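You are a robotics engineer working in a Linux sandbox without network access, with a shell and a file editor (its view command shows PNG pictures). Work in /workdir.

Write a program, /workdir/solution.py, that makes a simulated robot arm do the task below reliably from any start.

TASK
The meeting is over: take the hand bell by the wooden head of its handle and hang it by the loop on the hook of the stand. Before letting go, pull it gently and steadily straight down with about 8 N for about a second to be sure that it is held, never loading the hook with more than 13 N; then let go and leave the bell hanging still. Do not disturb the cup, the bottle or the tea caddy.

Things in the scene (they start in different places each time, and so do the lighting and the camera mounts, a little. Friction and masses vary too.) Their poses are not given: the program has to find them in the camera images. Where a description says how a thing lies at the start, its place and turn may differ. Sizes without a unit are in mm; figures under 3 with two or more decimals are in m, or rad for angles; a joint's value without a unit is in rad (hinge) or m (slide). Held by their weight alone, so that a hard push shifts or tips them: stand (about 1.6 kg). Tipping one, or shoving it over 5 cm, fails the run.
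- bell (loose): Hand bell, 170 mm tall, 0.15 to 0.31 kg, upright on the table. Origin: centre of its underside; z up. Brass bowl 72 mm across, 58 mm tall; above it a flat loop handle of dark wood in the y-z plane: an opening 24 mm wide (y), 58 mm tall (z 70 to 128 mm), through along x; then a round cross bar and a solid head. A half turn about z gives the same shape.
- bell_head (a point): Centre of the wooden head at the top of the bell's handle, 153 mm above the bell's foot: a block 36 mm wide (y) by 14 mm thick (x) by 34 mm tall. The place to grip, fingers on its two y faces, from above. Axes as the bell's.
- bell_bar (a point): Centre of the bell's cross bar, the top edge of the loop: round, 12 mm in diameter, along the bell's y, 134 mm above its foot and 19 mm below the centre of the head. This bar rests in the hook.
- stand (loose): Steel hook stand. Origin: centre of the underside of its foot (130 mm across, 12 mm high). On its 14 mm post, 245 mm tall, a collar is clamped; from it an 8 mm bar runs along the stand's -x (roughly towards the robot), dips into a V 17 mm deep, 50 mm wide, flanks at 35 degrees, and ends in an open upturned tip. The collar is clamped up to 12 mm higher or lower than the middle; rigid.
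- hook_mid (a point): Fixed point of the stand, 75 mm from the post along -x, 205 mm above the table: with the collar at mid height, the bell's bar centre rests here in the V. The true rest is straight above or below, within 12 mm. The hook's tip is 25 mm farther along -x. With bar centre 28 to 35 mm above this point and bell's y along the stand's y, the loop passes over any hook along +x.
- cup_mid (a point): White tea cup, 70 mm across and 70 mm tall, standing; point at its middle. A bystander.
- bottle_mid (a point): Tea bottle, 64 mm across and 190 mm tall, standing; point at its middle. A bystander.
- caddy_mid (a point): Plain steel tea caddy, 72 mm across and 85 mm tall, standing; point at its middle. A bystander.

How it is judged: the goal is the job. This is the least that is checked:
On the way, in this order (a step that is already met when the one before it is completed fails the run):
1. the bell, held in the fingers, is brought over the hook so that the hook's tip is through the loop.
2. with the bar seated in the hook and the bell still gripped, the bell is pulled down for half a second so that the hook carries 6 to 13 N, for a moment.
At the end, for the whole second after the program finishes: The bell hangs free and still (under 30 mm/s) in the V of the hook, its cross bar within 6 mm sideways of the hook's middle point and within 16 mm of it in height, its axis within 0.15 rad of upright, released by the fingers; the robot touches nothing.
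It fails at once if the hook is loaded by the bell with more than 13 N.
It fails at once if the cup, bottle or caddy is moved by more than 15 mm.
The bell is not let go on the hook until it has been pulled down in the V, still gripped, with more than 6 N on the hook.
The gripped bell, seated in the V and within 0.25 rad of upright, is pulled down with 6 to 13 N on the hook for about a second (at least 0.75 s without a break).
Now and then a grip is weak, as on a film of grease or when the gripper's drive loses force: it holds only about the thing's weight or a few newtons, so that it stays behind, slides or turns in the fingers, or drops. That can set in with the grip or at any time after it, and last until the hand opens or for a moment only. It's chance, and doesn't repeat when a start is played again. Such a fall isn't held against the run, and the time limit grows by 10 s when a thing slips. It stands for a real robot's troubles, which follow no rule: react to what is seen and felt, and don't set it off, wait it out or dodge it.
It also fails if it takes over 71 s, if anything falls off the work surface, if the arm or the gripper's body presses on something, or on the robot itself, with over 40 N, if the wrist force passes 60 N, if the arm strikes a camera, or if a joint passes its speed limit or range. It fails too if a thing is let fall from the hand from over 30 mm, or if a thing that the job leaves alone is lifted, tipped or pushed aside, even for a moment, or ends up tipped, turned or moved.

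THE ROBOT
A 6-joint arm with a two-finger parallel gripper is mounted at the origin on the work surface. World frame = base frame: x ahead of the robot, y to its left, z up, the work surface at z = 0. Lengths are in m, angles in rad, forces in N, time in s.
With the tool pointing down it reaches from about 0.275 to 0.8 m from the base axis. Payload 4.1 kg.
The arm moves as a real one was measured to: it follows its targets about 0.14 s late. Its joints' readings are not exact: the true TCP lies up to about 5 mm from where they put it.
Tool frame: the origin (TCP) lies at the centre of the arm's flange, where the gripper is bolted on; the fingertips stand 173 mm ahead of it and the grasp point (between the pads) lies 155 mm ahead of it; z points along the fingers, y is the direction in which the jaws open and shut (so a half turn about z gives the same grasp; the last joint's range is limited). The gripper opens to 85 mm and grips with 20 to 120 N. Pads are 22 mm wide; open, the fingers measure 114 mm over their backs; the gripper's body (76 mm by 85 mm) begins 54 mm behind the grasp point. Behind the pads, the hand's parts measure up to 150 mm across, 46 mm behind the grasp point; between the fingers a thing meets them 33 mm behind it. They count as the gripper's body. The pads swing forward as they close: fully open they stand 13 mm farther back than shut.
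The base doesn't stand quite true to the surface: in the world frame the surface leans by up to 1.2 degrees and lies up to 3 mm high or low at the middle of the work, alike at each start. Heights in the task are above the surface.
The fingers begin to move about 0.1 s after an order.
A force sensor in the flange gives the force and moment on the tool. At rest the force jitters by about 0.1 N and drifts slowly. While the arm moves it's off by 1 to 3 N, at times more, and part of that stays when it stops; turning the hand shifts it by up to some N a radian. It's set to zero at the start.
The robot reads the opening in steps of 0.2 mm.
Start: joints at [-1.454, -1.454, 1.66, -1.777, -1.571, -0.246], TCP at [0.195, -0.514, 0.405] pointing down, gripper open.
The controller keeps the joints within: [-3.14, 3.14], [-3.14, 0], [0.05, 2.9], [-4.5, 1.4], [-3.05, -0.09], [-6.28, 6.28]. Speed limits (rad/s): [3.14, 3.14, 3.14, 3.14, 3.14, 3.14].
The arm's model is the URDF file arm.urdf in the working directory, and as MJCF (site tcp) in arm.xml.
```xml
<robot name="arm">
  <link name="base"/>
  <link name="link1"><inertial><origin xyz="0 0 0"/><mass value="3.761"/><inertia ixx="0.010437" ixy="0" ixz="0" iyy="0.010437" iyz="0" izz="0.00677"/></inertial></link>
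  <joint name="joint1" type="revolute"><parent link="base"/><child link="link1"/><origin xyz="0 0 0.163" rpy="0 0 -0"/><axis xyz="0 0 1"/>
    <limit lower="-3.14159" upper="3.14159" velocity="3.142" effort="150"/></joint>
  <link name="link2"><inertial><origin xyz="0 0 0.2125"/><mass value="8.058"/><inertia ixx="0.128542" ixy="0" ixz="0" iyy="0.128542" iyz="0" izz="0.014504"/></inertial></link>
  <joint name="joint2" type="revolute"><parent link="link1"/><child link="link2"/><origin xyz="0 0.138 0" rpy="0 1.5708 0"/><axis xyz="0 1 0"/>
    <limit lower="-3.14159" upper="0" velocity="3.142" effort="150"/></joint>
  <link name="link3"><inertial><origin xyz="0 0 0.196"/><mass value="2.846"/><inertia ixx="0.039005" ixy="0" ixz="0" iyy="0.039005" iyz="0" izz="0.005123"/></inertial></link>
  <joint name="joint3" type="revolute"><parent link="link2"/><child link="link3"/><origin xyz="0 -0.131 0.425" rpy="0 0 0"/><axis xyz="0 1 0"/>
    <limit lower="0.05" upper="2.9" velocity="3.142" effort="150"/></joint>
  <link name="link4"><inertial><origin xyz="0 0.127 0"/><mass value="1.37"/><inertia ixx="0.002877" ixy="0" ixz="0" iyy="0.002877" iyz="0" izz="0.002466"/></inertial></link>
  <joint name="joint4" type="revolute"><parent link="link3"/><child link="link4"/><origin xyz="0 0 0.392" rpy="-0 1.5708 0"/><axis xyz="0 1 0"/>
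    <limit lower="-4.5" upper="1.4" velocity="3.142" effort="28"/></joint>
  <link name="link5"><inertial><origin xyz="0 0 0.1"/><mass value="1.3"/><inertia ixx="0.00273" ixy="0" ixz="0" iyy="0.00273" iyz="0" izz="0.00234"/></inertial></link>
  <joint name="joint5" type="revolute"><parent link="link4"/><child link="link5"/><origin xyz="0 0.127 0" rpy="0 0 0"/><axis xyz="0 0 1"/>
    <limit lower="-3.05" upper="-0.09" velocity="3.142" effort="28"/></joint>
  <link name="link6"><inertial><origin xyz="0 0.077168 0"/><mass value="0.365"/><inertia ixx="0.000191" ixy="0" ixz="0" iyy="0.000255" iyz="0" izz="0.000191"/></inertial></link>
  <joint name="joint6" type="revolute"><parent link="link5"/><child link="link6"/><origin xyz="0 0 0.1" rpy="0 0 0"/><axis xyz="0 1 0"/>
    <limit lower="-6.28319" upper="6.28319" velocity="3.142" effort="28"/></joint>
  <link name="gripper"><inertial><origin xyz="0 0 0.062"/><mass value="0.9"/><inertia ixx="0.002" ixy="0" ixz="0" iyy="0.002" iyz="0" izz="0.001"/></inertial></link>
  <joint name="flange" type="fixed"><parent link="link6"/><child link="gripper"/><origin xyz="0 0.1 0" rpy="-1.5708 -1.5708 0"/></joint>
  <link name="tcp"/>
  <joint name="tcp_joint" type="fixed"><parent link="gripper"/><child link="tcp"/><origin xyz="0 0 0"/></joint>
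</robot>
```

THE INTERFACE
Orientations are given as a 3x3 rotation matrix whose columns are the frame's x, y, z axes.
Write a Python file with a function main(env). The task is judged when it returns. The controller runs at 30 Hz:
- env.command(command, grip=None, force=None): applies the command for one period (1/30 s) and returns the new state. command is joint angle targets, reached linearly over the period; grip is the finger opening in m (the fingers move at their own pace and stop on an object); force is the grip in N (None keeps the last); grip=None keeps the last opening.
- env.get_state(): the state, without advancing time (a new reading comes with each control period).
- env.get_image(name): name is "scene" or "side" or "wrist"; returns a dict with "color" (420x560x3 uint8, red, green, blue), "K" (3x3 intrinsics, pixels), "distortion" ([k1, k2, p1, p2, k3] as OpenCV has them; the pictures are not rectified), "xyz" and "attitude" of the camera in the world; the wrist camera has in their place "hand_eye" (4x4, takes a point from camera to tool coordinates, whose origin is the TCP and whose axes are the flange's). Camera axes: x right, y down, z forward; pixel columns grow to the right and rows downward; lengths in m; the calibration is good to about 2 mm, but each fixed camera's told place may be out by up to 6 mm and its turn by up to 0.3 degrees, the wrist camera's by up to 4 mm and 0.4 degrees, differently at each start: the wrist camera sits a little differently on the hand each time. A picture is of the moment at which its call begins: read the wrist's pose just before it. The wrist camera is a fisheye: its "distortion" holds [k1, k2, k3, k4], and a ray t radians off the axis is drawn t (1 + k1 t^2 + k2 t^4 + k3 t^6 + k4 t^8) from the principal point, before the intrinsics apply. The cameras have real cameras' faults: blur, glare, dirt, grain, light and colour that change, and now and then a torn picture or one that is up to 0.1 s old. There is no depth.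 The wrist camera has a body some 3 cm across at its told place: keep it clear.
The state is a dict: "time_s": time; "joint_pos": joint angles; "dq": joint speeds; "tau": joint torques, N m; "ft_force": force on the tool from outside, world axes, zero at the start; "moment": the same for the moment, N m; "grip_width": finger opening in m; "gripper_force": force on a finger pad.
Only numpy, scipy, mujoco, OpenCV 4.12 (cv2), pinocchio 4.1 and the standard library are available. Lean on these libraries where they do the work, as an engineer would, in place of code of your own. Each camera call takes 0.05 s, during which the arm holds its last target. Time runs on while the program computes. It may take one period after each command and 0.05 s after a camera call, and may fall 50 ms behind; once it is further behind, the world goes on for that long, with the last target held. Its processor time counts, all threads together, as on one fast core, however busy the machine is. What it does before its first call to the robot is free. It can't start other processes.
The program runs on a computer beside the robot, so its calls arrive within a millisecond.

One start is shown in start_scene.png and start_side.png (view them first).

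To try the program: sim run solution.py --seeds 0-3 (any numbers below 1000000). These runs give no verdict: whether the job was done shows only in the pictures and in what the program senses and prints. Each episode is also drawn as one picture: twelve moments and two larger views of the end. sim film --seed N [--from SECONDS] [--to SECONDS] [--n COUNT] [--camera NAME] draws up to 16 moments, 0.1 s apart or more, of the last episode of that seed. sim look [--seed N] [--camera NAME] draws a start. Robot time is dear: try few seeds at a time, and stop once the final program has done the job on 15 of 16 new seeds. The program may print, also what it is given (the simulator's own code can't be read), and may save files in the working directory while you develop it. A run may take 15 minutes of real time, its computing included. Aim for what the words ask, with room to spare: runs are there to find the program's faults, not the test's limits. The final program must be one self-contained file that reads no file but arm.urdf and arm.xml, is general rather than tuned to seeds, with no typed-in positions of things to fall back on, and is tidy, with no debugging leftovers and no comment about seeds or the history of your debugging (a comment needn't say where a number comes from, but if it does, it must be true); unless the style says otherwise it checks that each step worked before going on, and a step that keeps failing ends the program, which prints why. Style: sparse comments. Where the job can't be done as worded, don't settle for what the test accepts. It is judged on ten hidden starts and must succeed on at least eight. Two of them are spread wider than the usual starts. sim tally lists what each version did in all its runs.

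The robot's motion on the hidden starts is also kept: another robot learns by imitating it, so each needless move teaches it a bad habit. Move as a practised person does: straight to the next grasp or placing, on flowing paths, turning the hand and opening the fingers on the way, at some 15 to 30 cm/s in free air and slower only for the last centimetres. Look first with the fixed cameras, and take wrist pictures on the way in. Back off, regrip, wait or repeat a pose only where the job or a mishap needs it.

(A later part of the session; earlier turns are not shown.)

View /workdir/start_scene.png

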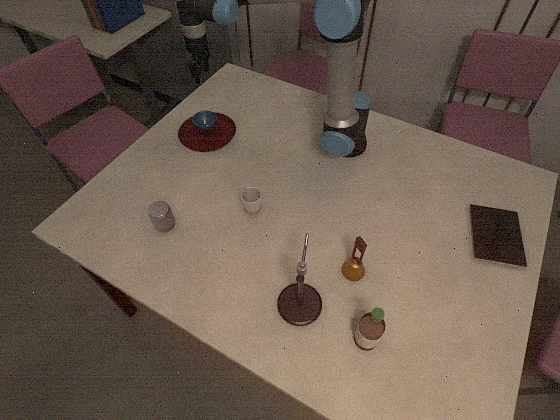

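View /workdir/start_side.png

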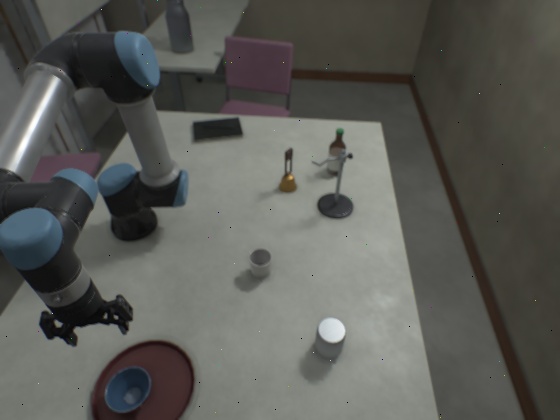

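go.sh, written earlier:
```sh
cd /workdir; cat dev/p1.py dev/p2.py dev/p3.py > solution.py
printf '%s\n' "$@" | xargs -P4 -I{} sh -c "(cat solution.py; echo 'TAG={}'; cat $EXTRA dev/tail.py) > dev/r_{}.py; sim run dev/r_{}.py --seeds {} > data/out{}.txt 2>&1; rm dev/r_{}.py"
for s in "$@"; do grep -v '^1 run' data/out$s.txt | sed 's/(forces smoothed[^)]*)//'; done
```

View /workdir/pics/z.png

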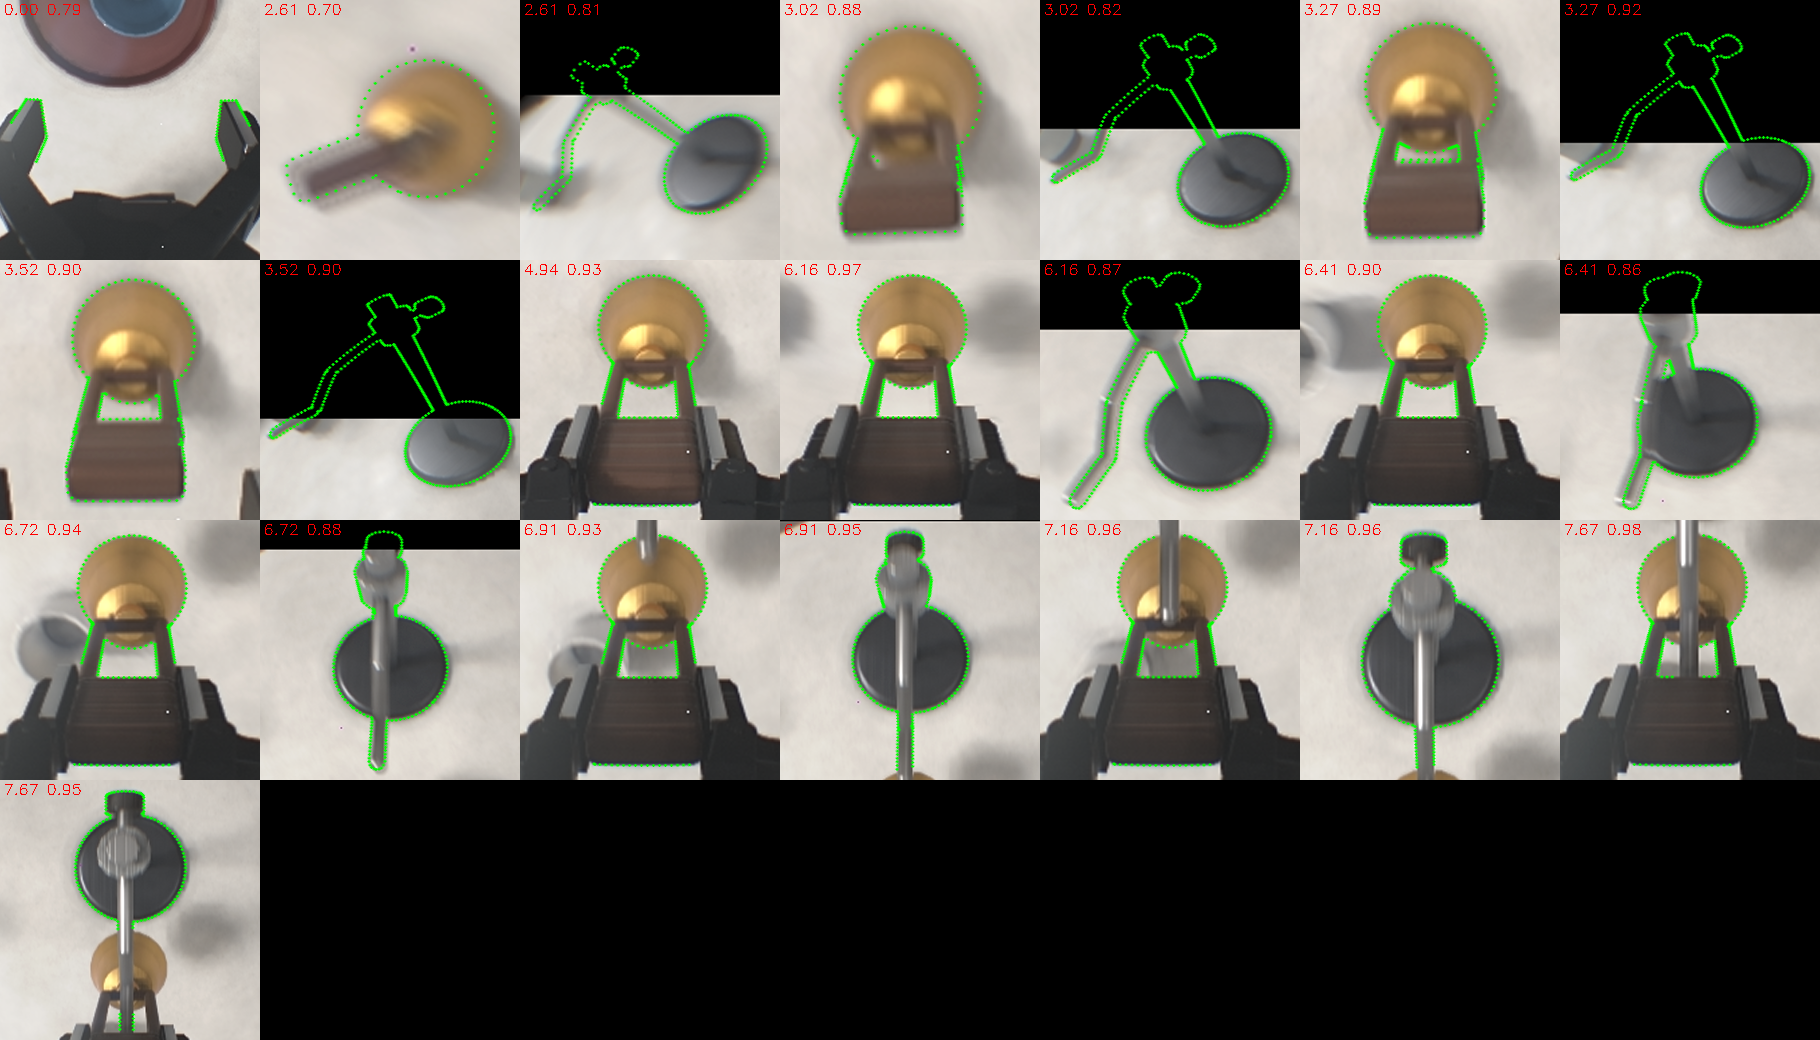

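```bash
cd /workdir; sed -i 's/\[:4\] if score > 0.08\]/[:5] if score > 0.02]/; s/^GRIP_FORCE = 70/GRIP_FORCE, OPEN, HEAD_WIDTH = 70, 0.064, 0.036\nHOOK_LOAD = 9.0           # the pull and the weight of the bell together\nTHREAD_GAP, SEAT_GAP = 0.027, 0.005   # height of the bar over its rest/' dev/p1.py
cat >> dev/p2.py <<'E'


def spheres(opening, with_bell):
    """Rows of x, y, z, radius about the grasp point that cover the hand, its camera and the bell."""
    half = opening * 500
    rows = [[0, s * (half + y), z, r] for s in (-1, 1) for y, z, r in ((4, -6, 12), (14, 22, 18), (10, 55, 25))]
    rows += [[0, 0, 100, 55], [79, 0, 125, 22]]
    if with_bell:
        rows += [[30 * np.cos(a), 30 * np.sin(a), -146, 8] for a in np.arange(8) * np.pi / 4]
        rows += [[0, 0, -120, 28], [0, 0, -70, 20], [0, 0, -35, 20]]
    return np.array(rows) / 1000


def clearances(poses, body, cylinders):
    """For each upright pose, the gap to each cylinder (x, y, radius, bottom, top)."""
    flat = (poses[:, 0] + 1j * poses[:, 1])[:, None] + np.exp(1j * poses[:, 3:4]) * (body[:, 0] + 1j * body[:, 1])
    z = (poses[:, 2:3] + body[:, 2])[..., None]
    x, y, radius, bottom, top = cylinders.T
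    gap = np.maximum(abs(flat[..., None] - x - 1j * y) - radius, np.maximum(z - top, bottom - z))
    return (gap - body[:, 3:]).min(1)


def route(before, after, body, cylinders):
    """Join two runs of control poses through the via pose that gives a short path with room to spare."""
    a, b = before[-1], after[0]
    sideways = turn(heading(b - a) * UP) @ Y

    def cost(via):
        path = curve([*before, via, *after], 36)
        steps = np.linalg.norm(np.diff(path[:, :3], axis=0), axis=1)
        lack = np.maximum(1 - clearances(path[1:], body, cylinders).min(1) / 0.03, 0)
        return steps @ (1 + 30 * lack ** 2), lack.max()

    middle = np.r_[(a + b)[:3] / 2, 0.35 * a[3:] + 0.65 * b[3:]]
    if cost(middle)[1] < 0.3:
        return middle
    return min((middle + shift(s * sideways + h * UP) for s in (0, -0.04, 0.04, -0.09, 0.09, -0.16, 0.16)
                for h in (0, 0.04, 0.1)), key=cost)
E
cat > dev/p3.py <<'E'


class Mishap(Exception):
    pass


class Job:
    def __init__(self, env):
        self.arm = Arm(env)
        self.scene, self.bystanders = None, []

    def say(self, text):
        print(f"{self.arm.state['time_s']:5.1f} s  {text}")

    def look_around(self):
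        for _ in range(3):
            views = [self.arm.look(camera, 3) for camera in ("scene", "side")]
            wrist = self.arm.look("wrist")
            scene = self.scene = Scene(views + [wrist])
            maps = survey(scene, views)
            foot, bottle = peaks(maps["stand"], 1)[0], peaks(maps["bottle"], 1)[0]
            stands = [(turn(yaw * UP), foot) for yaw in np.linspace(-1.4, 1.4, 15)]
            if (scene.update("pads", [wrist], 0.5)
                    and scene.find("stand", views, stands, [0.004] * 3 + [0.01, 0.01, 0.08])
                    and any(self.find_upright(views, place) for place in peaks(maps["bell"], 3))):
                break
        else:
            raise Failure("the fingers, the stand and the bell could not all be made out")
        taken = [foot, bottle, scene.poses["bell"][1] * [1, 1, 0]]
        low = low_things(scene, views, peaks(maps["anything"], 20), taken)
        self.bystanders = [[*bottle[:2], 0.034, -1, 0.15], [*bottle[:2], 0.02, -1, 0.19]]
        self.bystanders += [[*place[:2], 0.042, -1, 0.085] for place in low]

    def find_upright(self, views, place):
        guesses = [(turn(yaw * UP), place + HEAD_HEIGHT * UP) for yaw in np.arange(8) * np.pi / 8]
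        return self.scene.find("bell", views, guesses, [0.005, 0.005, 0.004, 0.01, 0.01, 0.2])

    def obstacles(self):
        R, foot = self.scene.poses["stand"]
        height = self.scene.rest()[2]
        hook = [[*(foot + x * R[:, 0])[:2], 0.012, height - 0.02, height + 0.015] for x in np.linspace(-0.092, 0.025, 6)]
        stand = [[*foot[:2], 0.065, -1, foot[2] + 0.012], [*foot[:2], 0.013, -1, foot[2] + 0.245]]
        return np.array(self.bystanders + hook + stand + [[0, 0, 0.19, -1, 1]])

    def bell(self):
        R, p = self.arm.flange() if self.scene.held else (np.eye(3), np.zeros(3))
        r, t = self.scene.poses["bell"]
        return R @ r, p + R @ t

    def bar_from_rest(self):
        R, p = self.bell()
        return (p + R @ BAR - self.scene.rest()) @ self.scene.poses["stand"][0]

    def threaded(self):
        x, y, z = self.bar_from_rest()
        return -0.026 < x < 0.05 and abs(y) < 0.014 and -0.01 < z < 0.06

    def grasp_pose(self, near_yaw):
        R, p = self.bell()
        return np.r_[p, near_yaw + wrap(heading(R[:, 0]) - near_yaw, np.pi), 0]

    def hang_pose(self):
        pose = np.r_[self.scene.rest(), heading(self.scene.poses["stand"][0][:, 0]), 0]
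        r, t = self.scene.poses["bell"]
        return pose - shift(attitude(pose) @ (t + r @ BAR - REACH * UP))

    def travel(self, marks, watch=None):
        """Play the queue, yielding a wrist picture as the distance left passes each mark."""
        arm = self.arm
        while len(arm.queue):
            arm.step()
            if watch:
                watch()
            if len(marks) and arm.distance_left() < max(marks):
                yield arm.look("wrist")
                marks = [mark for mark in marks if mark < min(arm.distance_left(), max(marks))]

    def reach(self):
        arm, scene = self.arm, self.scene
        goal = self.grasp_pose(0.25 * arm.target[3] + 0.75 * heading(scene.poses["stand"][0][:, 0]))
        descent = [goal + shift(0.11 * UP), goal + shift(0.04 * UP)]
        arm.opening = OPEN
        arm.start([route([arm.target], descent, spheres(OPEN, False), self.obstacles()), *descent, goal],
                  arrival=0.06, slow=0.005)
        seen = False
        for view in self.travel([0.13, 0.085, 0.055, 0.028]):
            seen |= scene.update("bell", [view])
            scene.update("stand", [view], 0.65)
            arm.retarget(self.grasp_pose(goal[3]))
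        if not seen:
            raise Mishap("the bell is not seen under the hand")

    def grip(self):
        arm, scene = self.arm, self.scene
        arm.opening = 0.0
        widths = []
        while len(widths) < 9 or (np.ptp(widths[-4:]) > 0.0005 and len(widths) < 45):
            arm.step()
            widths.append(arm.state["grip_width"])
        if abs(widths[-1] - HEAD_WIDTH) > 0.005:
            raise Mishap("the fingers did not close on the head")
        (R, p), (r, t) = arm.flange(), self.bell()
        r = R.T @ r
        r = turn(np.cross(r[:, 1], Y) * np.sign(r[1, 1])) @ r   # the pads square the head up
        scene.held = True
        scene.place("bell", r, (t - p) @ R * [1, 0, 1], [0.002, 0.001, 0.002, 0.01, 0.02, 0.02])
        self.gripped_at = scene.poses["bell"]

    def feel(self):
        if self.arm.state["grip_width"] < HEAD_WIDTH - 0.006:
            raise Mishap("the bell has left the fingers")

    def track_held(self, view):
        """Measure the bell in the fingers; returns how far it has slid and turned since the grip."""
        scene = self.scene
        scene.loosen("bell", [0.0005, 0, 0.0005, 0, 0.005, 0])
        fits = [scene.fitted("bell", [view], (8, 2))]
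        if fits[0][1] < 0.8:
            r, t = scene.poses["bell"]
            fits += [scene.fork().place("bell", r, t + slide * UP, [0.002, 0.0005, 0.006, 0.005, 0.06, 0.01])
                     .fitted("bell", [view]) for slide in (0, 0.01, 0.02)]
        result, quality = max(fits, key=lambda fit: fit[1] + 0.05 * (fit is fits[0]))
        if quality > 0.55:
            scene.adopt(result)
        (r0, t0), (r, t) = self.gripped_at, scene.poses["bell"]
        return np.linalg.norm(t - t0), np.linalg.norm(rotvec(r @ r0.T))

    def carry(self):
        arm, scene = self.arm, self.scene
        along = shift(scene.poses["stand"][0][:, 0])
        over = self.hang_pose() + shift(THREAD_GAP * UP)
        lift, lane = arm.target + shift(0.06 * UP), [over - 0.1 * along, over - 0.065 * along]
        via = route([arm.target, lift], lane, spheres(HEAD_WIDTH, True), self.obstacles())
        arm.start([lift, via, lane[0], over - 0.04 * along, over, over - shift((THREAD_GAP - SEAT_GAP) * UP)],
                  arrival=0.055, slow=0.035)
        marks = [*np.arange(arm.distance_left() - 0.03, 0.16, -0.09), 0.135, 0.1, 0.075, 0.055, 0.035, 0.016]
        for view in self.travel(marks, self.feel):
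            slid, turned = self.track_held(view)
            if slid > 0.006 or turned > 0.12:
                raise Mishap("the bell slips in the fingers")
            if arm.distance_left() < 0.25:
                scene.update("stand", [view], 0.6)
                arm.retarget(self.hang_pose() + shift(SEAT_GAP * UP))

    def wrench(self):
        """Upward force, and force along the hook; the latter from the moment, which is less noisy."""
        state = self.arm.state
        across = turn(self.arm.target[3] * UP) @ Y
        return np.array([state["ft_force"][2], -state["moment"] @ across / (REACH - BAR[2])])

    def comply(self, load, push, wanted):
        """One period of force control: slide down the flanks of the V and build up the load."""
        sink = np.clip(0.0004 * (max(wanted - 2.5 * abs(push), 0) - load), -0.004, CREEP)
        slide = np.clip(0.0009 * push, -0.004, 0.004)
        self.arm.target += shift(turn(self.arm.target[3] * UP) @ [slide, 0, -sink]) * DT
        self.arm.step()
        self.feel()

    def pull(self):
        arm = self.arm
        readings = []
        for _ in range(16):
            self.comply(0, 0, HOOK_LOAD / 2)
            readings.append(self.wrench())
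        tare = np.mean(readings[6:], axis=0)
        felt, steady = np.zeros(2), []
        for _ in range(300):
            self.comply(*felt, HOOK_LOAD)
            felt += 0.6 * (self.wrench() - tare - felt)
            steady = steady + [felt[0]] if abs(felt[0] - HOOK_LOAD) < 1.7 and abs(felt[1]) < 1.5 else []
            if len(steady) * DT > 1.05:
                break
        else:
            raise Failure("no pull")
        self.say(f"hook held {np.mean(steady):.1f} N for {len(steady) * DT:.1f} s {self.bar_from_rest()*1e3}")
        for _ in range(8):
            self.comply(*(self.wrench() - tare), 2.5)

    def release(self):
        arm, scene = self.arm, self.scene
        R, p = self.bell()
        scene.held = False
        scene.place("bell", R, p, [0.002] * 3 + [0.03] * 3)
        arm.opening = OPEN
        arm.wait(0.2)
        arm.move([arm.target + shift(0.055 * UP)], arrival=CRUISE)
        for _ in range(12):
            scene.loosen("bell", [0.001] * 3 + [0.03] * 3)
            scene.update("bell", [arm.look("wrist")])
            arm.step()
        self.say(f"{self.bar_from_rest()*1e3}")

    def run(self):
        self.look_around()
        self.reach()
        self.grip()
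        try:
            self.carry()
            self.pull()
        except Mishap as m:
            self.say(m); self.arm.brake()
            for i in range(10): self.track_held(self.arm.look("wrist")); self.arm.wait(.1)
            return
        self.release()


def main(env):
    Job(env).run()
E
python - <<'E'
s=open('dev/p1.py').read()
s=s.replace('''        if quality > 0.45:
            self.adopt(result)
        return quality
''','''        if quality > 0.6:
            self.adopt(result)
        return quality > 0.6
''').replace("CRUISE, ACCELERATION = 0.28, 0.7","CRUISE, CREEP, ACCELERATION = 0.28, 0.0035, 0.7")
open('dev/p1.py','w').write(s)
E
bash dev/go.sh 0 1 9 14; python dev/show.py 0; python dev/show.py 9 7 13 2
```

```text
seed 0: ran (9.42 s, 0.33 s of it while the program computed)
  peaks : {'wrist_N': 9.09, 'joint_speed': 0.29}
  printed:
      6.2 s  the bell slips in the fingers
seed 0 drawn, picture: /workdir/pics/film_25_0.png
seed 1: ran (15.2 s, 0.33 s of it while the program computed)
  peaks : {'wrist_N': 9.47, 'joint_speed': 0.37}
  printed:
     11.5 s  hook held 8.1 N for 1.1 s [-1.06266092 -0.06493138 -0.18616419]
     13.8 s  [-1.23102033 -0.08521222 -0.79298082]
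seed 1 drawn, picture: /workdir/pics/film_27_1.png
seed 9: ran (14.14 s, 0.34 s of it while the program computed)
  peaks : {'wrist_N': 9.49, 'joint_speed': 0.54}
  printed:
     10.5 s  hook held 8.2 N for 1.1 s [ 0.37538027 -0.11059949  0.5880084 ]
     12.7 s  [ 0.61326858 -0.04373958  0.4896721 ]
seed 9 drawn, picture: /workdir/pics/film_28_9.png
seed 14: ran (14.69 s, 0.33 s of it while the program computed)
  peaks : {'wrist_N': 7.39, 'joint_speed': 0.33}
  printed:
     11.0 s  hook held 8.2 N for 1.1 s [ 0.02726587 -0.11579334 -0.67874377]
     13.2 s  [ 0.28384474  0.15866218 -0.87983109]
seed 14 drawn, picture: /workdir/pics/film_26_14.png
0.00 pads  q=0.73 v=0 age=0.000 [53.0  3.2] [0.0 0.0 0.0] [0.0 0.0] 0.000
4.18 bell  q=0.79 v=278 age=0.024 [132.0   2.3] [593.8 325.1 151.7] [ 7.0 -2.2] 1.304
4.18 stand q=0.66 v=278 age=0.038 [177.0   7.9] [610.6  24.9 209.8] 7.4 -0.381
4.43 bell  q=0.83 v=186 age=0.028 [130.0   1.2] [594.8 326.4 151.5] [ 5.1 -2.3] 1.309
4.43 stand q=0.84 v=186 age=0.032 [96.0  3.6] [611.4  25.6 208.8] 7.6 -0.383
4.68 bell  q=0.89 v=133 age=0.007 [151.0   2.2] [596.1 328.7 150.6] [ 4.2 -4.6] 1.309
4.68 stand q=0.92 v=133 age=0.011 [60.0  1.3] [612.4  27.4 208.1] 7.8 -0.383
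4.87 bell  q=0.88 v=142 age=0.009 [153.0   0.8] [596.0 328.9 150.2] [ 4.2 -5.0] 1.308
4.87 stand q=0.92 v=142 age=0.006 [48.0  0.2] [612.4  27.4 207.9] 7.8 -0.383
6.22 bell  q=0.76 v=109 age=0.000 [136.0   7.8] [  1.5   0.2 160.8] [11.8  4.9] -3.141
6.22 bell  q=0.85 v=109 age=0.000 [136.0   3.2] [ -0.1  -0.0 166.0] [14.6  1.1] -3.141
6.22 bell  q=0.85 v=109 age=0.000 [135.0   0.2] [ -0.4  -0.1 166.6] [12.5  1.0] -3.141
6.22 bell  q=0.85 v=109 age=0.000 [135.0   2.4] [ -0.8  -0.1 167.0] [10.6  1.0] -3.141
6.47 bell  q=0.27 v=130 age=0.000 [127.0   0.3] [ -0.4  -0.1 166.4] [15.3  0.8] -3.141
6.47 bell  q=0.48 v=130 age=0.000 [123.0   4.8] [ -1.4   0.3 177.3] [47.6  2.4] -3.141
6.47 bell  q=0.61 v=130 age=0.000 [121.0   5.8] [ -3.3   0.3 185.3] [41.6  2.5] -3.141
6.47 bell  q=0.65 v=130 age=0.000 [122.0   6.3] [ -4.7   0.3 188.0] [34.7  1.6] 3.142
6.62 bell  q=0.52 v=20 age=0.000 [132.0   2.8] [ -6.8   0.3 190.4] [28.2  1.7] 3.141
6.62 bell  q=0.63 v=20 age=0.000 [130.0   6.9] [ -8.9   0.0 192.5] [29.3  7.1] -3.141
6.62 bell  q=0.70 v=20 age=0.000 [131.0  10.5] [-10.6  -0.1 196.3] [23.1  5.5] 3.141
6.62 bell  q=0.75 v=20 age=0.000 [134.0  15.9] [-11.7  -0.2 199.5] [20.2  3.9] 3.141
6.77 bell  q=0.74 v=2 age=0.000 [136.0   1.6] [-12.6  -0.4 200.7] [15.8  3.9] 3.141
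6.77 bell  q=0.83 v=2 age=0.000 [137.0   3.9] [-14.4  -0.8 202.4] [4.8 4.3] 3.141
6.77 bell  q=0.84 v=2 age=0.000 [137.0   5.8] [-15.0  -0.9 204.1] [5.6 3.8] 3.141
6.77 bell  q=0.84 v=2 age=0.000 [135.0  11.8] [-15.6  -1.0 205.9] [5.2 3.3] 3.141
6.92 bell  q=0.86 v=0 age=0.000 [135.0   0.9] [-16.0  -1.1 205.8] [3.5 2.1] -3.141
7.07 bell  q=0.86 v=0 age=0.000 [136.0   0.3] [-16.1  -1.2 205.9] [2.9 1.5] -3.139
7.22 bell  q=0.87 v=0 age=0.000 [136.0   0.2] [-16.2  -1.2 206.0] [2.3 1.1] -3.138
7.37 bell  q=0.87 v=1 age=0.000 [135.0   0.1] [-16.3  -1.3 206.1] [1.9 0.8] -3.137
7.52 bell  q=0.87 v=0 age=0.000 [135.0   0.1] [-16.4  -1.3 206.1] [1.4 0.6] -3.135
7.67 bell  q=0.87 v=0 age=0.000 [135.0   0.1] [-16.4  -1.3 206.2] [1.1 0.5] -3.134
7.82 bell  q=0.88 v=0 age=0.000 [135.0   0.0] [-16.4  -1.3 206.3] [1.1 0.3] -3.133
7.06 [490.8 -88.3] 229.92 230.18 [-1.7  4.6 -3.1] [-0.1 -0.2 -0.3] 35.4 70
7.12 [490.8 -88.3] 229.80 229.88 [-1.6  4.7 -3.3] [-0.1 -0.2 -0.3] 35.4 70
7.19 [490.8 -88.3] 229.68 229.70 [-1.3  4.5 -3.2] [-0.2 -0.1 -0.3] 35.4 70
7.26 [490.8 -88.3] 229.56 229.56 [-1.6  4.9 -3.2] [-0.2 -0.1 -0.3] 35.4 70
7.33 [490.8 -88.3] 229.44 229.42 [-1.4  4.9 -3.0] [-0.2 -0.2 -0.3] 35.4 70
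7.39 [490.8 -88.3] 229.32 229.29 [-1.8  5.1 -3.1] [-0.2 -0.2 -0.3] 35.4 70
7.46 [490.8 -88.3] 229.20 229.19 [-1.3  5.2 -3.1] [-0.1 -0.2 -0.3] 35.4 70
7.53 [490.8 -88.3] 229.02 229.07 [-1.3  4.8 -3.4] [-0.1 -0.1 -0.3] 35.4 70
7.59 [490.8 -88.3] 228.79 228.92 [-1.8  4.9 -3.0] [-0.1 -0.1 -0.3] 35.4 70
7.66 [490.8 -88.3] 228.55 228.73 [-1.8  4.9 -2.9] [-0.1 -0.2 -0.3] 35.4 70
7.72 [490.8 -88.3] 228.32 228.51 [-1.2  4.8 -3.1] [-0.1 -0.1 -0.3] 35.4 70
7.79 [490.8 -88.3] 228.09 228.29 [-1.6  5.0 -3.1] [-0.2 -0.1 -0.3] 35.4 70
7.86 [490.8 -88.3] 227.85 228.07 [-1.4  4.9 -3.6] [-0.1 -0.1 -0.3] 35.4 70
7.92 [490.8 -88.3] 227.62 227.84 [-1.3  5.1 -3.4] [-0.2 -0.1 -0.3] 35.4 70
7.99 [490.7 -88.3] 227.39 227.61 [-1.4  5.0 -3.4] [-0.1 -0.1 -0.3] 35.4 70
8.06 [490.7 -88.3] 227.15 227.36 [-1.4  5.1 -3.3] [-0.2 -0.1 -0.3] 35.4 70
8.12 [490.7 -88.3] 226.92 227.13 [-1.6  4.7 -3.5] [-0.2 -0.1 -0.3] 35.4 70
8.19 [490.7 -88.3] 226.69 226.91 [-1.6  5.0 -2.5] [-0.1 -0.5 -0.3] 35.4 70
8.26 [490.8 -88.3] 226.48 226.72 [-1.0  4.8 -1.5] [-0.1 -0.9 -0.3] 35.4 70
8.32 [490.8 -88.3] 226.33 226.60 [-1.7  5.0 -1.4] [-0.1 -1.3 -0.3] 35.4 70
8.39 [490.9 -88.3] 226.21 226.44 [-1.0  5.0 -1.0] [-0.1 -1.6 -0.2] 35.4 70
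8.46 [491.0 -88.3] 226.12 226.35 [-0.5  5.1 -0.7] [-0.2 -1.9 -0.2] 35.4 70
8.53 [491.1 -88.2] 226.06 226.25 [-1.2  4.9 -0.2] [-0.2 -1.8 -0.4] 35.4 70
8.59 [491.1 -88.2] 226.01 226.17 [-1.7  5.4  0.2] [-0.1 -1.3 -0.2] 35.4 70
8.66 [491.2 -88.2] 225.94 226.15 [-1.2  5.4  0.2] [-0.1 -0.8 -0.3] 35.4 70
8.72 [491.3 -88.2] 225.83 226.08 [-1.9  5.7  1.0] [-0.0  0.1 -0.3] 35.4 71
8.79 [491.2 -88.2] 225.72 226.01 [-2.6  5.5  1.9] [ 0.2  0.8 -0.3] 35.4 71
8.86 [491.2 -88.2] 225.66 225.94 [-2.1  5.5  2.2] [ 0.4  1.2 -0.4] 35.4 71
8.93 [491.1 -88.2] 225.65 225.92 [-2.4  5.6  2.7] [ 0.5  1.2 -0.3] 35.4 71
8.99 [491.0 -88.3] 225.66 225.88 [-1.9  5.4  2.9] [ 0.4  0.7 -0.2] 35.4 71
9.06 [491.0 -88.3] 225.63 225.91 [-1.9  5.6  2.4] [ 0.1  0.2 -0.3] 35.4 71
9.12 [491.0 -88.3] 225.57 225.91 [-1.2  5.2  3.0] [-0.0 -0.4 -0.3] 35.4 71
9.19 [491.0 -88.3] 225.50 225.88 [-1.2  5.3  3.0] [ 0.0 -0.6 -0.4] 35.4 71
9.26 [491.0 -88.3] 225.45 225.84 [-1.1  5.4  3.4] [ 0.2 -0.4 -0.3] 35.4 71
9.32 [491.0 -88.3] 225.41 225.83 [-1.5  5.7  3.4] [ 0.2 -0.2 -0.3] 35.4 71
9.39 [491.0 -88.3] 225.36 225.77 [-1.5  5.4  3.9] [ 0.4  0.1 -0.4] 35.4 71
9.46 [491.0 -88.3] 225.33 225.79 [-2.0  5.7  4.6] [ 0.5  0.4 -0.3] 35.4 71
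9.53 [491.0 -88.3] 225.32 225.73 [-1.9  5.4  4.9] [ 0.6  0.4 -0.3] 35.4 71
9.59 [490.9 -88.3] 225.34 225.73 [-1.7  5.7  5.2] [ 0.6  0.3 -0.3] 35.4 71
9.66 [490.9 -88.3] 225.34 225.74 [-1.7  5.5  4.7] [ 0.6 -0.0 -0.3] 35.4 71
9.72 [490.9 -88.3] 225.33 225.73 [-1.4  5.9  4.8] [ 0.5 -0.3 -0.3] 35.4 71
9.79 [490.9 -88.3] 225.31 225.76 [-1.5  5.5  4.8] [ 0.5 -0.5 -0.4] 35.4 71
9.86 [490.9 -88.3] 225.31 225.71 [-1.1  5.4  5.0] [ 0.5 -0.5 -0.3] 35.4 71
9.93 [490.9 -88.3] 225.30 225.72 [-1.2  5.6  5.0] [ 0.5 -0.3 -0.3] 35.4 71
9.99 [491.0 -88.3] 225.29 225.72 [-1.3  5.4  5.2] [ 0.6 -0.2 -0.3] 35.4 71
10.06 [491.0 -88.3] 225.27 225.74 [-1.7  5.7  5.0] [ 0.7 -0.0 -0.2] 35.4 71
10.12 [491.0 -88.3] 225.26 225.68 [-1.7  5.7  5.0] [ 0.8  0.0 -0.3] 35.4 71
10.19 [490.9 -88.3] 225.25 225.70 [-1.7  5.8  5.3] [ 0.8  0.1 -0.3] 35.4 71
10.26 [490.9 -88.3] 225.25 225.69 [-1.5  5.9  5.1] [ 0.8  0.0 -0.3] 35.4 71
10.32 [490.9 -88.3] 225.25 225.69 [-1.5  5.8  5.1] [ 0.8 -0.1 -0.4] 35.4 71
10.39 [490.9 -88.3] 225.24 225.70 [-1.5  5.8  5.2] [ 0.7 -0.2 -0.3] 35.4 71
10.46 [490.9 -88.3] 225.22 225.68 [-1.2  5.5  5.3] [ 0.7 -0.2 -0.3] 35.4 71
10.53 [490.9 -88.3] 225.39 225.69 [-1.4  5.5  4.9] [ 0.6 -0.3 -0.3] 35.4 71
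10.59 [490.9 -88.3] 225.55 225.72 [-1.6  5.4  4.6] [ 0.5 -0.6 -0.3] 35.4 71
10.66 [491.0 -88.3] 225.72 225.80 [-1.1  5.1  3.2] [ 0.2 -1.0 -0.3] 35.4 71
10.72 [491.0 -88.3] 225.88 225.88 [-0.6  4.9  2.2] [-0.1 -1.4 -0.3] 35.4 71
10.79 [491.0 -88.3] 225.88 225.96 [-0.9  5.2  1.8] [-0.2 -1.5 -0.3] 35.4 71
10.86 [491.0 -88.3] 225.88 225.90 [-1.7  5.1  0.0] [-0.1 -0.0 -0.3] 39.1 0
10.93 [491.0 -88.3] 225.88 225.86 [-1.4  5.2  0.1] [-0.2 -0.1 -0.3] 48.6 0
10.99 [491.0 -88.3] 225.99 225.86 [-1.3  5.3 -0.1] [-0.2 -0.1 -0.3] 58.5 0
11.06 [491.0 -88.3] 226.95 225.92 [-1.7  5.3 -0.3] [-0.2 -0.1 -0.3] 64.0 0
11.12 [491.0 -88.3] 230.16 226.34 [-1.9  5.0 -0.4] [-0.1 -0.1 -0.3] 64.0 0
11.19 [491.0 -88.3] 236.38 227.99 [-1.3  5.0 -0.7] [-0.2 -0.1 -0.3] 64.0 0
11.26 [491.0 -88.3] 245.61 231.71 [-0.3  4.7 -1.8] [-0.2 -0.1 -0.3] 64.0 0
11.32 [491.0 -88.3] 256.70 238.14 [-0.7  4.4 -1.9] [-0.2 -0.2 -0.4] 64.0 0
11.39 [491.0 -88.3] 266.95 246.94 [-0.7  3.5 -1.4] [-0.2 -0.2 -0.3] 64.0 0
11.46 [491.0 -88.3] 274.43 256.82 [-0.3  4.2 -0.1] [-0.3 -0.2 -0.3] 64.0 0
11.53 [491.0 -88.3] 278.82 265.86 [-2.2  3.8  0.5] [-0.2 -0.2 -0.3] 64.0 0
11.59 [491.0 -88.3] 280.55 272.76 [-2.6  4.5 -0.2] [-0.2 -0.2 -0.3] 64.0 0
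11.66 [491.0 -88.3] 280.87 277.11 [-2.5  4.5 -1.4] [-0.2 -0.2 -0.3] 64.0 0
11.78 [491.0 -88.3] 280.88 280.14 [-2.1  4.9 -1.1] [-0.2 -0.2 -0.3] 64.0 0
11.94 [491.0 -88.3] 280.88 280.82 [-1.4  4.6 -1.3] [-0.2 -0.2 -0.3] 64.0 0
12.11 [491.0 -88.3] 280.88 280.88 [-1.8  4.8 -1.2] [-0.2 -0.2 -0.3] 64.0 0
12.28 [491.0 -88.3] 280.88 280.90 [-1.5  4.5 -1.6] [-0.2 -0.2 -0.3] 64.0 0
12.44 [491.0 -88.3] 280.88 280.88 [-1.5  4.4 -1.5] [-0.2 -0.2 -0.3] 64.0 0
12.61 [491.0 -88.3] 280.88 280.91 [-1.7  4.7 -1.6] [-0.2 -0.2 -0.2] 64.0 0
```

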